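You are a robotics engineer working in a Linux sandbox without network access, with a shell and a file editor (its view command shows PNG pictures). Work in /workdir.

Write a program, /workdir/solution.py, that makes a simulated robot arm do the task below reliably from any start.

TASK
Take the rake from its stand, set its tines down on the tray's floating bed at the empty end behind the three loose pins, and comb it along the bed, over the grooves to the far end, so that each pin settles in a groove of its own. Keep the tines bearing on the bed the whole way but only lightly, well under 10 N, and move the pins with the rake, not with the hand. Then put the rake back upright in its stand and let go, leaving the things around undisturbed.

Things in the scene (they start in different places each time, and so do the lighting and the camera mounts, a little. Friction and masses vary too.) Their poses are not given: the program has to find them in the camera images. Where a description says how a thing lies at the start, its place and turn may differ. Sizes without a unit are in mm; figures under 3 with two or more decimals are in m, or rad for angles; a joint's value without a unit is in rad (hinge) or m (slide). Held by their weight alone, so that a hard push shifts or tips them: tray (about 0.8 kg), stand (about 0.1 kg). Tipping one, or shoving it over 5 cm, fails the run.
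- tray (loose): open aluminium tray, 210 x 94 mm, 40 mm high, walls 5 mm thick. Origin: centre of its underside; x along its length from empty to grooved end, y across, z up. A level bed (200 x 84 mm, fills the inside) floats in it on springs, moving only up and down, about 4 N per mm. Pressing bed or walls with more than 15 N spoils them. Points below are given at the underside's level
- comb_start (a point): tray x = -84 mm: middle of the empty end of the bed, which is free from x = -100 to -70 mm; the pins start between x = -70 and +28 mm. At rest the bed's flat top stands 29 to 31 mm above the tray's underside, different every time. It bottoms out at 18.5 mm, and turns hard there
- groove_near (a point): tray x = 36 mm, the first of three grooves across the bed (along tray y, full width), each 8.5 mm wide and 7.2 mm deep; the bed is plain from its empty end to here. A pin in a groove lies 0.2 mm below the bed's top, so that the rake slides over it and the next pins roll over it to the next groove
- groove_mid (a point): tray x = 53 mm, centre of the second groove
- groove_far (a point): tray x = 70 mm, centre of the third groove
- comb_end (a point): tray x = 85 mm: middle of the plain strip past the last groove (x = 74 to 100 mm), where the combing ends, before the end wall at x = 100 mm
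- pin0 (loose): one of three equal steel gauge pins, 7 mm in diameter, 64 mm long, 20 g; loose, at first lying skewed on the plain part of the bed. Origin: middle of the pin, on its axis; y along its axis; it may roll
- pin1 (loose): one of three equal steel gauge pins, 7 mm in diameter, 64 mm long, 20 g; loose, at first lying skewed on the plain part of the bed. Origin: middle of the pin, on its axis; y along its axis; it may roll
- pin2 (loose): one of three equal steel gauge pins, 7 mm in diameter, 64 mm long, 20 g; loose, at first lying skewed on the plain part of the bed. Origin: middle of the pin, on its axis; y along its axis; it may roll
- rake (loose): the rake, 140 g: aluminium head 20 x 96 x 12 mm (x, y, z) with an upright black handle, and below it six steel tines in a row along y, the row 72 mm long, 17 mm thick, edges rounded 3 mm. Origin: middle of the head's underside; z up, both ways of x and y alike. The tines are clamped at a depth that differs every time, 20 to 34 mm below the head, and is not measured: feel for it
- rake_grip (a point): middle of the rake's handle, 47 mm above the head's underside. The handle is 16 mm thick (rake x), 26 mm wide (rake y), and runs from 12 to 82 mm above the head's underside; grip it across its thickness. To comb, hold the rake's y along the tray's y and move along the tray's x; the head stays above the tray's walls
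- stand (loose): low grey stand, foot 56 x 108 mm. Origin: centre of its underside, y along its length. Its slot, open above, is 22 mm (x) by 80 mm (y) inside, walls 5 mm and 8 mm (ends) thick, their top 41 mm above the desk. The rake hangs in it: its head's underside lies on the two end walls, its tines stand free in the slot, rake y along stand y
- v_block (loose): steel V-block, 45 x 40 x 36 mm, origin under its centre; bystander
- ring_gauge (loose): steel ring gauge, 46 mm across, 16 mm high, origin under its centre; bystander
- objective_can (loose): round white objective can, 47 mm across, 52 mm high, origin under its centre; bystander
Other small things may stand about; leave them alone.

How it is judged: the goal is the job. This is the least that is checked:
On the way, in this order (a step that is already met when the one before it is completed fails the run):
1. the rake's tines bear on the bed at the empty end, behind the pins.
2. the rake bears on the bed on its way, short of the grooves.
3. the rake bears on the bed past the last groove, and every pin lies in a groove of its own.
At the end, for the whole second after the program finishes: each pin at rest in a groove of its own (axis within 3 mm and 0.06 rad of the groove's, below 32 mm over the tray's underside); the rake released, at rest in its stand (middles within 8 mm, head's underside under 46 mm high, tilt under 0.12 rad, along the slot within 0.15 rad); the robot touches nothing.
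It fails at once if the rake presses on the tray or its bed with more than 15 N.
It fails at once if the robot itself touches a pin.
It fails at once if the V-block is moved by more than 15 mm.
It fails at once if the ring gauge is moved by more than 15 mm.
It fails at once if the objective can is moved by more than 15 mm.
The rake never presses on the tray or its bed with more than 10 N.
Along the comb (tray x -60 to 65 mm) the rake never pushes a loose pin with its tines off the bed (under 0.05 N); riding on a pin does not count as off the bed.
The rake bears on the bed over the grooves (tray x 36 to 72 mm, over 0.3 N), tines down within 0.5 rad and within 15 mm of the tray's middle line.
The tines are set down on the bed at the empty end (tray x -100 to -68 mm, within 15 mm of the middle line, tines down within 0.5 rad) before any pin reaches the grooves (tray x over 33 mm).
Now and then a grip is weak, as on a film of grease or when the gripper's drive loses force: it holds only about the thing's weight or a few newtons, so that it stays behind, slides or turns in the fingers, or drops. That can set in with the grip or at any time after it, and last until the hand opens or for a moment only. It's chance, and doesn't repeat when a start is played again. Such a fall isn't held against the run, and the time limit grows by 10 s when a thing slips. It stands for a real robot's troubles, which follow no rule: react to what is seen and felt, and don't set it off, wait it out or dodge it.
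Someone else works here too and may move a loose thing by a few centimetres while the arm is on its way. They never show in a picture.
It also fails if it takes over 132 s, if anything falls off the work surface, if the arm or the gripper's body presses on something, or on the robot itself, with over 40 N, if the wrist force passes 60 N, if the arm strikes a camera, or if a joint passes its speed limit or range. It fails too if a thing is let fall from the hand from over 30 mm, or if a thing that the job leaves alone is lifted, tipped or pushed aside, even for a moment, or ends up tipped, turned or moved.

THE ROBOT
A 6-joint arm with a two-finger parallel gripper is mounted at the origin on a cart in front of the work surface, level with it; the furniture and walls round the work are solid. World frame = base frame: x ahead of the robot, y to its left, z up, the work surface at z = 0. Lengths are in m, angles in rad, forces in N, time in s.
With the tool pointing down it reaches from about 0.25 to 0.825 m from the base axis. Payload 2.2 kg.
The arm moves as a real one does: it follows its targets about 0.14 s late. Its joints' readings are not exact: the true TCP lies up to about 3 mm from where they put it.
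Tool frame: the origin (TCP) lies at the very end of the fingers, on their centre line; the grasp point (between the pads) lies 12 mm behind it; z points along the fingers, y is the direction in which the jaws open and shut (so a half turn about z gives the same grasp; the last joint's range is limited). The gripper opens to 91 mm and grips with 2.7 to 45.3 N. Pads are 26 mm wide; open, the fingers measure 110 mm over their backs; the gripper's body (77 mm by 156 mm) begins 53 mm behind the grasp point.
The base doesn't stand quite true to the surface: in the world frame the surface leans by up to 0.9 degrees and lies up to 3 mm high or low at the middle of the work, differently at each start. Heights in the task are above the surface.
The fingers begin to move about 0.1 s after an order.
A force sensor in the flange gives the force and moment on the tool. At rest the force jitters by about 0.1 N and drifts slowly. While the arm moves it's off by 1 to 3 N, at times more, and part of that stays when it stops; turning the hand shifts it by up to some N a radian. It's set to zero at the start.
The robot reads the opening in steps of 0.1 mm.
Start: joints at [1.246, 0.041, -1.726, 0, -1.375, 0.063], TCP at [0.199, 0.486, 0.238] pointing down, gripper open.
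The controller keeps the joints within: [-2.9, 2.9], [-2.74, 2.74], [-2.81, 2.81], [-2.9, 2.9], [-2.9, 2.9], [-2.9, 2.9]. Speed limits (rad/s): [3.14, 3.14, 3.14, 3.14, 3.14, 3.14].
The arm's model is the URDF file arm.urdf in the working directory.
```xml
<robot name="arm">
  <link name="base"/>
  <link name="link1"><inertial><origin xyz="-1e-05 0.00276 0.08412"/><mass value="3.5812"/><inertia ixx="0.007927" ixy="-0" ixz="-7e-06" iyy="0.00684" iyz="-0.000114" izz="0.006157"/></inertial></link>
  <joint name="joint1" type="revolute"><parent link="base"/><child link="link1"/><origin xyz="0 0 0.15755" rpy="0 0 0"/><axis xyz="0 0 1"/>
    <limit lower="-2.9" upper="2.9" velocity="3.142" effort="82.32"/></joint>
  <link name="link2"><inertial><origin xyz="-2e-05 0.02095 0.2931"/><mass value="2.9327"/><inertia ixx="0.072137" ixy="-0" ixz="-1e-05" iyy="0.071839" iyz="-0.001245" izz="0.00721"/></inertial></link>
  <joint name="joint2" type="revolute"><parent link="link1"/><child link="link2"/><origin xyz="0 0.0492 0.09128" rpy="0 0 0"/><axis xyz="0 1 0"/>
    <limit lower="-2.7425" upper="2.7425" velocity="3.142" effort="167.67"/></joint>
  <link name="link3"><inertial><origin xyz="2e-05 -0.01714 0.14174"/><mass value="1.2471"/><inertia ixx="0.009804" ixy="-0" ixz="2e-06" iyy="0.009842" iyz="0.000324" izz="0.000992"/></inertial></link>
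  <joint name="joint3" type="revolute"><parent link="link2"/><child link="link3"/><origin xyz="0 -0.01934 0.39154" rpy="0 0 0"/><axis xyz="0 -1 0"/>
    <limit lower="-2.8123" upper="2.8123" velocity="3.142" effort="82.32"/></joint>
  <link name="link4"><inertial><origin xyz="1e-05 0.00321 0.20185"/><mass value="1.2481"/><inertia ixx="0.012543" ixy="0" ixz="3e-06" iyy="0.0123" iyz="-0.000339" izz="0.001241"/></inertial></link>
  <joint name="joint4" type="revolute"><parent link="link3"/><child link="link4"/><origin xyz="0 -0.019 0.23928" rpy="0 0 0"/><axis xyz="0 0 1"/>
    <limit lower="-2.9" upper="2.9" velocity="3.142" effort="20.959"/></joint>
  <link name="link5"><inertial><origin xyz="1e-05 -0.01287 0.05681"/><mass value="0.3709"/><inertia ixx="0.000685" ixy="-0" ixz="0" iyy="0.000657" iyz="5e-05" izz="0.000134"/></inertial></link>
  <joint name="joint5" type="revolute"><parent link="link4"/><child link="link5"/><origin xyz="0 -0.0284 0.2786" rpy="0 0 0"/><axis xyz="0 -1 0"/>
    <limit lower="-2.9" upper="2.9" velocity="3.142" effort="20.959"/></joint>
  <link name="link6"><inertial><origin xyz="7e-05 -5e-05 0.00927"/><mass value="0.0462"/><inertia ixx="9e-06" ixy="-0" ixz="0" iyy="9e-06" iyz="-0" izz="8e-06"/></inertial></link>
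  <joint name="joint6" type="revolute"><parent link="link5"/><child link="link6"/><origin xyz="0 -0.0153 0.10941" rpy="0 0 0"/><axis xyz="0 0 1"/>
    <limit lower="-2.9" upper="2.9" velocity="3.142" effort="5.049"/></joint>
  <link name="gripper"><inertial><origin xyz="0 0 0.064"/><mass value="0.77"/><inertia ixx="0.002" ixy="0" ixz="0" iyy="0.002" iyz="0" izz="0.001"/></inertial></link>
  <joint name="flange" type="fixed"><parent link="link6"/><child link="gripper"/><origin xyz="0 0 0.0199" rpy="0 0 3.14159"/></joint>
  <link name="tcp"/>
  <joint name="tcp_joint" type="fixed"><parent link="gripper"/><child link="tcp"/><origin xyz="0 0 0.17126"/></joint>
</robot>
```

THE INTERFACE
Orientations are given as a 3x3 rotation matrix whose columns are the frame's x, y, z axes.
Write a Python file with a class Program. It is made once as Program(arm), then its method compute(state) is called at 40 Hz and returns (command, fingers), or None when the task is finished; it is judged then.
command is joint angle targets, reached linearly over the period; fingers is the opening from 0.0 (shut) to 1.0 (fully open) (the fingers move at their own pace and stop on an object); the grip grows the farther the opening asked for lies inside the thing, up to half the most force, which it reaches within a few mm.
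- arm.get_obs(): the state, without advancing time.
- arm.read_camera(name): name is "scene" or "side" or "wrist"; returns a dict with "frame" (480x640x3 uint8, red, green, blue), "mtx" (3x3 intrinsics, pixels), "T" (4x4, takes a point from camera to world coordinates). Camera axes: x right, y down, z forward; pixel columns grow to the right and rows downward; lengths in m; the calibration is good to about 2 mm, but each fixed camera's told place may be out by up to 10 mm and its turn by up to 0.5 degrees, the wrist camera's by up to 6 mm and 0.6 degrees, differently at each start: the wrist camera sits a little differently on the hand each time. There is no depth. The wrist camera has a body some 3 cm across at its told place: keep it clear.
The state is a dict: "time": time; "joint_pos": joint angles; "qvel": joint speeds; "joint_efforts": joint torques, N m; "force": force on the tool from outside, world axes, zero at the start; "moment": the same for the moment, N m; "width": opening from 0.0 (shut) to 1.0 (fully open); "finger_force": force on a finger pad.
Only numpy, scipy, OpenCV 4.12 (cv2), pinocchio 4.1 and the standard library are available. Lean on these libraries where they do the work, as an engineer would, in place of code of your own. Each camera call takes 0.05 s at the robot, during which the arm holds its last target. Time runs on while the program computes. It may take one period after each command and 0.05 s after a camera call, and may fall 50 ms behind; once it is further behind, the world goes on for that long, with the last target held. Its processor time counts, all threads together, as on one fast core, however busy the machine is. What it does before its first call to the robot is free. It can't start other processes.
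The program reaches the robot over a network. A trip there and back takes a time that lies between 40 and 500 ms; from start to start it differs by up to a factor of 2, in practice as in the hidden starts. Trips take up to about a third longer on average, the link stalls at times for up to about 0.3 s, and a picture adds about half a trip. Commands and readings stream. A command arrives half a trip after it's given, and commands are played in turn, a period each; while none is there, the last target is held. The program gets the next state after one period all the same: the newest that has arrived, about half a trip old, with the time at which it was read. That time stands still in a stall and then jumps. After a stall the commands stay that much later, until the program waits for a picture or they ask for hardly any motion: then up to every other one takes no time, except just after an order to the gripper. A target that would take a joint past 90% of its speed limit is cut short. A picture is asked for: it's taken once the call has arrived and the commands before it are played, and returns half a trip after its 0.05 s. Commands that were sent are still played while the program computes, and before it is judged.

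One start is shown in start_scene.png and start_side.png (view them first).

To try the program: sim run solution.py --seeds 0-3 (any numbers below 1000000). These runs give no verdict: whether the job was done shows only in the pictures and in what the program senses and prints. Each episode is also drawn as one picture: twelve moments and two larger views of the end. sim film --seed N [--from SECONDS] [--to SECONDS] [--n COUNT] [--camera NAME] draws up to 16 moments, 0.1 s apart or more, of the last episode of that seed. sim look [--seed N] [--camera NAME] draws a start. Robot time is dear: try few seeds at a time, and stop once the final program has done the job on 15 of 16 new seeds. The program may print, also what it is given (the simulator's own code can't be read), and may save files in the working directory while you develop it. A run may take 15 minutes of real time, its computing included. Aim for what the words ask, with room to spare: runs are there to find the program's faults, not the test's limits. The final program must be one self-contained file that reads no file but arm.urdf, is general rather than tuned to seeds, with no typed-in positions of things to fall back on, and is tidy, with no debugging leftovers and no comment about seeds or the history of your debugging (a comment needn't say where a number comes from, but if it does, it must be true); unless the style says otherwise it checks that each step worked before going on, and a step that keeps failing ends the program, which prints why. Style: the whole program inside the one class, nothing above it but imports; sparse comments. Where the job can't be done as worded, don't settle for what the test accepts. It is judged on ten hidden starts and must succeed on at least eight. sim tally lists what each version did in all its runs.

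```bash
cd /workdir; ls -la; sim --help; cat arm.urdf | head -5; nproc; python -c "import cv2,sys;print(sys.version)"
```

View /workdir/start_scene.png

View /workdir/start_side.png

```text
total 820
drwxr-xr-x  3 agent agent   4096 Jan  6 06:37 .
drwxr-xr-x 23 root  root    4096 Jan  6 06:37 ..
-rw-r--r--  1 agent agent   3023 Jan  1  1970 arm.urdf
drwxr-xr-x  2 agent agent   4096 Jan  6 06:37 pics
-rw-r--r--  1 agent agent 366616 Jan  1  1970 start_scene.png
-rw-r--r--  1 agent agent 453746 Jan  1  1970 start_side.png
usage: sim [-h] {run,look,film,tally} ...

positional arguments:
  {run,look,film,tally}

options:
  -h, --help            show this help message and exit
<robot name="arm">
  <link name="base"/>
  <link name="link1"><inertial><origin xyz="-1e-05 0.00276 0.08412"/><mass value="3.5812"/><inertia ixx="0.007927" ixy="-0" ixz="-7e-06" iyy="0.00684" iyz="-0.000114" izz="0.006157"/></inertial></link>
  <joint name="joint1" type="revolute"><parent link="base"/><child link="link1"/><origin xyz="0 0 0.15755" rpy="0 0 0"/><axis xyz="0 0 1"/>
    <limit lower="-2.9" upper="2.9" velocity="3.142" effort="82.32"/></joint>
4
3.13.15 (main, Aug  5 2026, 12:25:43) [GCC 15.3.0]
```

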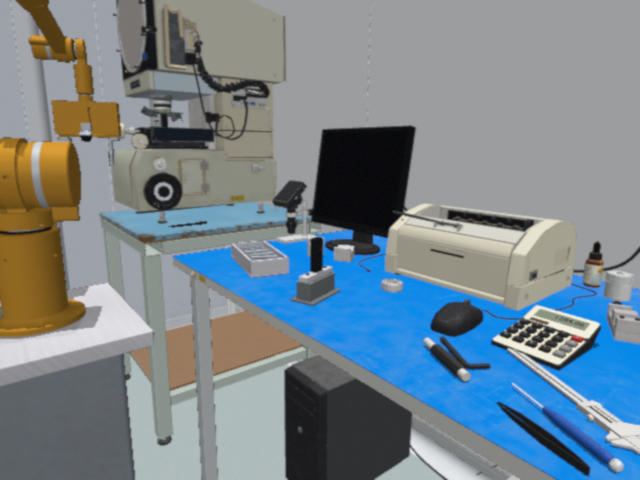

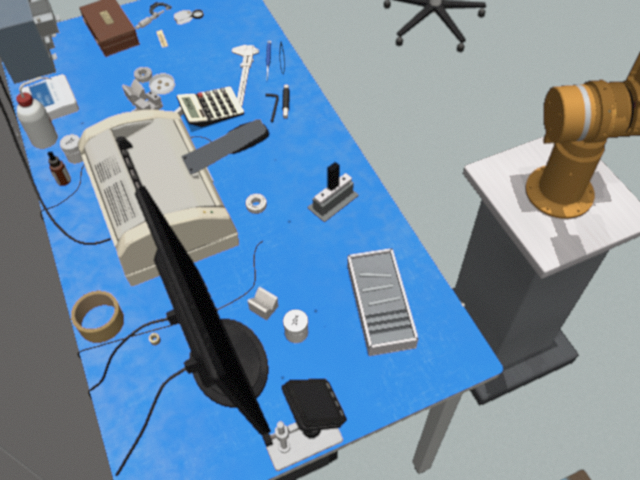

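```bash
cd /workdir; for c in run look film tally; do sim $c --help; done; ls pics; sim tally; for s in 1 2 3; do sim look --seed $s; done; ls pics; pip list 2>/dev/null
```

```text
usage: sim run [-h] [--seeds SEEDS] [--film] program

positional arguments:
  program

options:
  -h, --help     show this help message and exit
  --seeds SEEDS
  --film
usage: sim look [-h] [--seed SEED] [--camera CAMERA]

options:
  -h, --help       show this help message and exit
  --seed SEED
  --camera CAMERA
usage: sim film [-h] [--seed SEED] [--from START] [--to STOP] [--n N]
                [--camera CAMERA]

options:
  -h, --help       show this help message and exit
  --seed SEED
  --from START
  --to STOP
  --n N
  --camera CAMERA
usage: sim tally [-h] [program]

positional arguments:
  program

options:
  -h, --help  show this help message and exit
no runs yet
picture: /workdir/pics/look_1.png
picture: /workdir/pics/look_2.png
picture: /workdir/pics/look_3.png
look_1.png
look_2.png
look_3.png
```

View /workdir/pics/look_1.png

View /workdir/pics/look_2.png

View /workdir/pics/look_3.png

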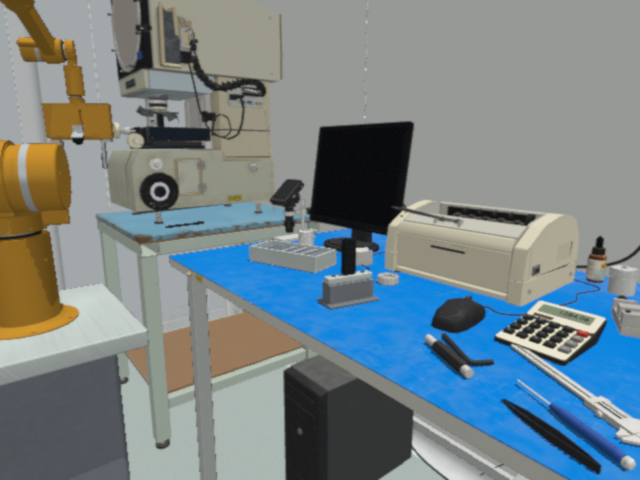

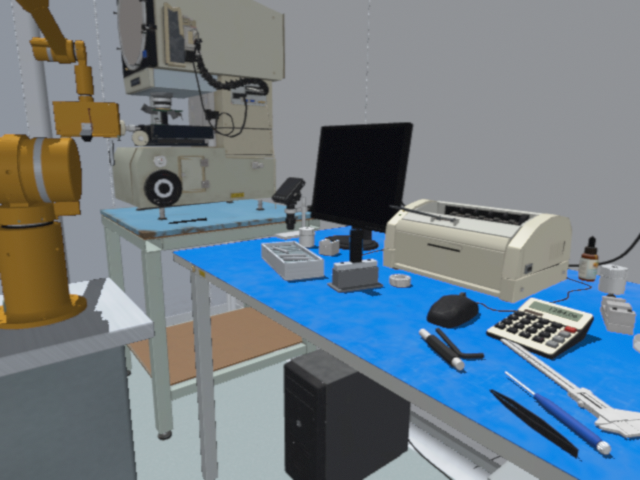

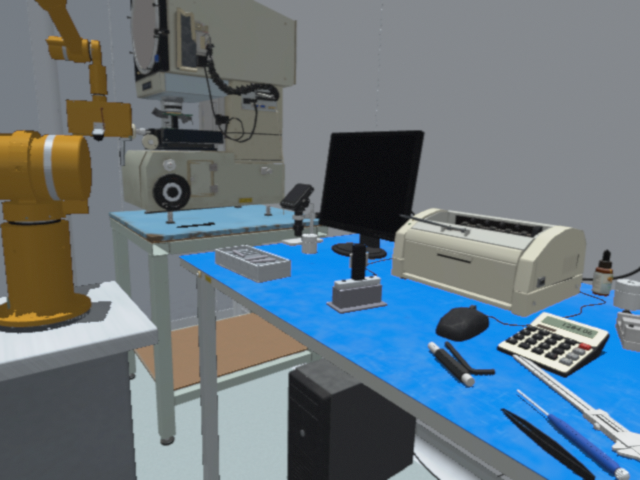

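```bash
cd /workdir; for s in $(seq 0 11); do sim look --seed $s --camera side >/dev/null; cp pics/look_$s*.png /tmp/ ; done; ls pics; sim look --seed 0 --camera wrist
```

```text
look_1.png
look_10.png
look_11.png
look_12.png
look_13.png
look_14.png
look_15.png
look_2.png
look_3.png
look_4.png
look_5.png
look_6.png
look_7.png
look_8.png
look_9.png
picture: /workdir/pics/look_16.png
cp: cannot stat 'pics/look_0*.png': No such file or directory
```

```bash
cd /workdir; python -c "
import cv2,numpy as np
ims=[cv2.imread(f'pics/look_{i}.png')[100:480,150:550] for i in range(4,16)]
cv2.imwrite('/tmp/m.png',np.vstack([np.hstack(ims[i*4:i*4+4]) for i in range(3)]))"
```

View /tmp/m.png

View /workdir/pics/look_16.png

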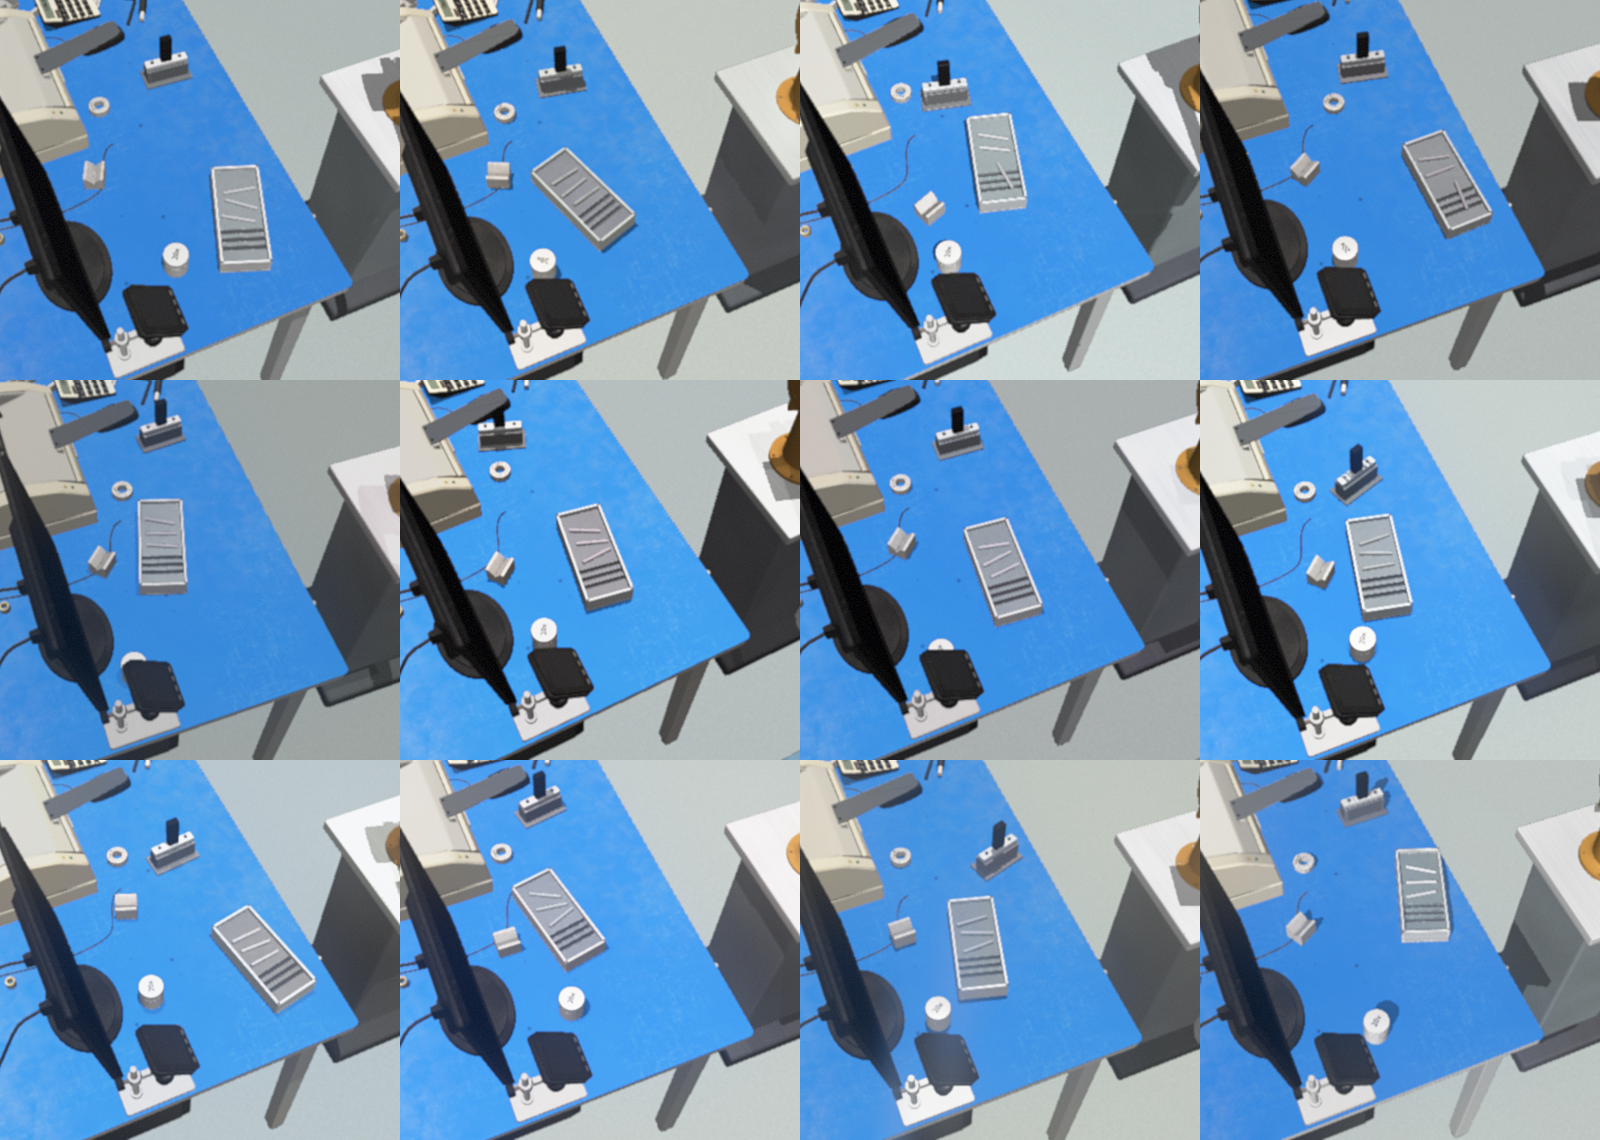

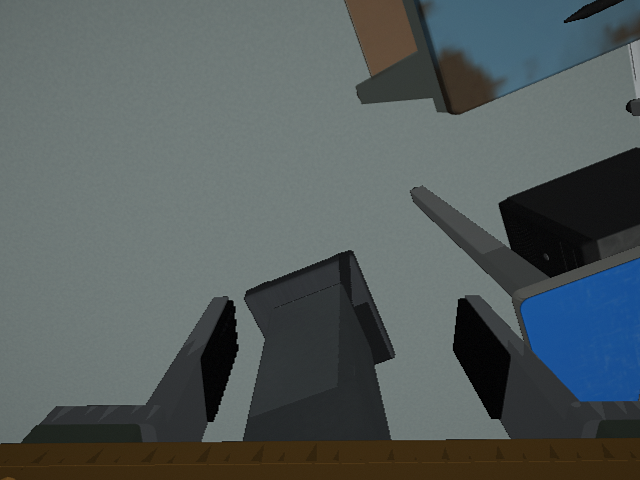

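```bash
cd /workdir; python -c "
import cv2,numpy as np
a=cv2.imread('pics/look_6.png')[200:330,290:400];b=cv2.imread('pics/look_7.png')[215:345,340:450]
cv2.imwrite('/tmp/m.png',cv2.resize(np.hstack([a,b]),None,fx=6,fy=6,interpolation=cv2.INTER_CUBIC))"
cat > /tmp/probe0.py <<'E'
import numpy as np, pickle
class Program:
    def __init__(s,arm):
        s.arm=arm
    def compute(s,st):
        print(st)
        for n in ('scene','side','wrist'):
            c=s.arm.read_camera(n); print(n,c['mtx'],c['T'],s.arm.get_obs()['time'])
        return None
E
cp /tmp/probe0.py probe0.py; sim run probe0.py --seeds 2
```

View /tmp/m.png

```text
seed 2: ran (2.58 s)
  peaks (forces smoothed over 0.04 s; joint_speed as a share of its limit): {'wrist_N': 0.01, 'joint_speed': 0.0}
  printed:
    {'time': 0.0, 'joint_pos': array([ 1.24560285e+00,  4.16351281e-02, -1.72705307e+00,  1.33377687e-04,
           -1.37459183e+00,  6.26026766e-02]), 'qvel': array([-0.00015027, -0.00022476,  0.00027658,  0.00029376,  0.00042395,
           -0.00041136]), 'joint_efforts': array([ 9.21722524e-03, -2.00496420e+01,  1.27289717e+01, -4.64366614e-01,
           -3.16380242e-02, -4.37869305e-03]), 'force': array([0., 0., 0.]), 'moment': array([-0.00015679,  0.0014838 ,  0.00111892]), 'finger_force': 0.0, 'width': 1.0006460797196672}
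    scene [[429.08873454   0.         314.71834846]
     [  0.         429.08873454 238.56827981]
     [  0.           0.           1.        ]] [[ 0.79286107 -0.12139165  0.59718958 -0.05676215]
     [-0.6093993  -0.1547903   0.77760688 -0.86682561]
     [-0.00195583 -0.98046113 -0.19670319  0.27775496]
     [ 0.          0.          0.          1.        ]] 0.3083
    side [[669.09465369   0.         317.67816923]
     [  0.         669.09465369 236.79051375]
     [  0.           0.           1.        ]] [[-0.91928602  0.33445662 -0.20748973  0.859874  ]
     [ 0.39337634  0.76337203 -0.5123653   0.63511384]
     [-0.01297211 -0.55263181 -0.83332455  1.18074608]
     [ 0.          0.          0.          1.        ]] 0.7167
    wrist [[400.39072071   0.         321.2443479 ]
     [  0.         400.39072071 236.62932433]
     [  0.           0.           1.        ]] [[ 9.25792108e-01 -3.60204667e-01 -1.14723889e-01  2.22077235e-01]
     [-3.78032960e-01 -8.81943908e-01 -2.81542225e-01  5.66061410e-01]
     [ 2.32788159e-04  3.04018981e-01 -9.52665946e-01  3.89404856e-01]
     [ 0.00000000e+00  0.00000000e+00  0.00000000e+00  1.00000000e+00]] 1.1417
1 run
```

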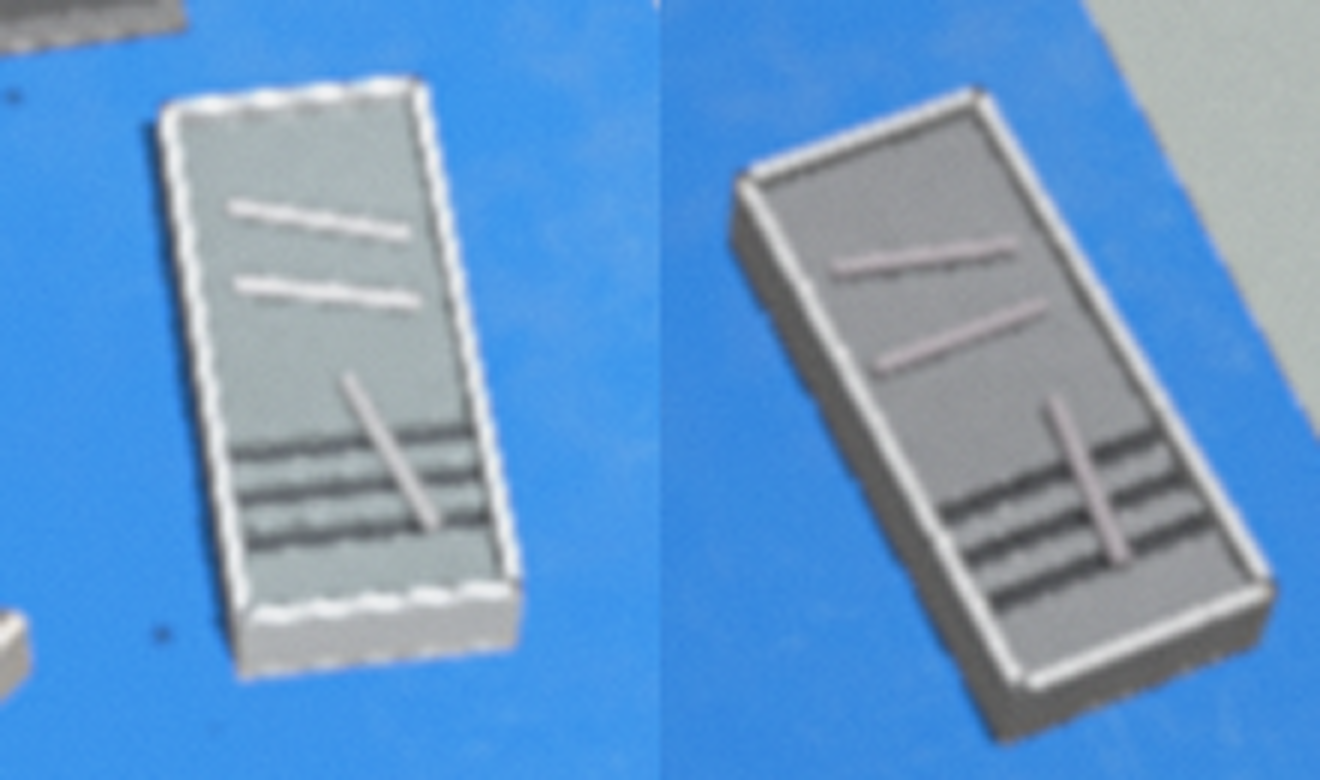

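```bash
cd /workdir; mkdir -p dev/side; for i in $(seq 0 11); do cp pics/look_$((i+4)).png dev/side/$i.png; done; time (for s in $(seq 12 59); do p=$(sim look --seed $s --camera side | awk '{print $2}'); mv $p dev/side/$s.png; done); python -c "
import cv2,numpy as np
for k in range(2):
  ims=[cv2.imread(f'dev/side/{i}.png')[110:390,230:490].copy() for i in range(12+24*k,36+24*k)]
  for i,m in enumerate(ims): cv2.putText(m,str(12+24*k+i),(5,270),0,0.7,(0,255,255),2)
  cv2.imwrite(f'/tmp/m{k}.png',np.vstack([np.hstack(ims[i*6:i*6+6]) for i in range(4)]))"
```

View /tmp/m0.png

View /tmp/m1.png

```text

real	1m14.337s
user	0m1.037s
sys	0m0.185s
```

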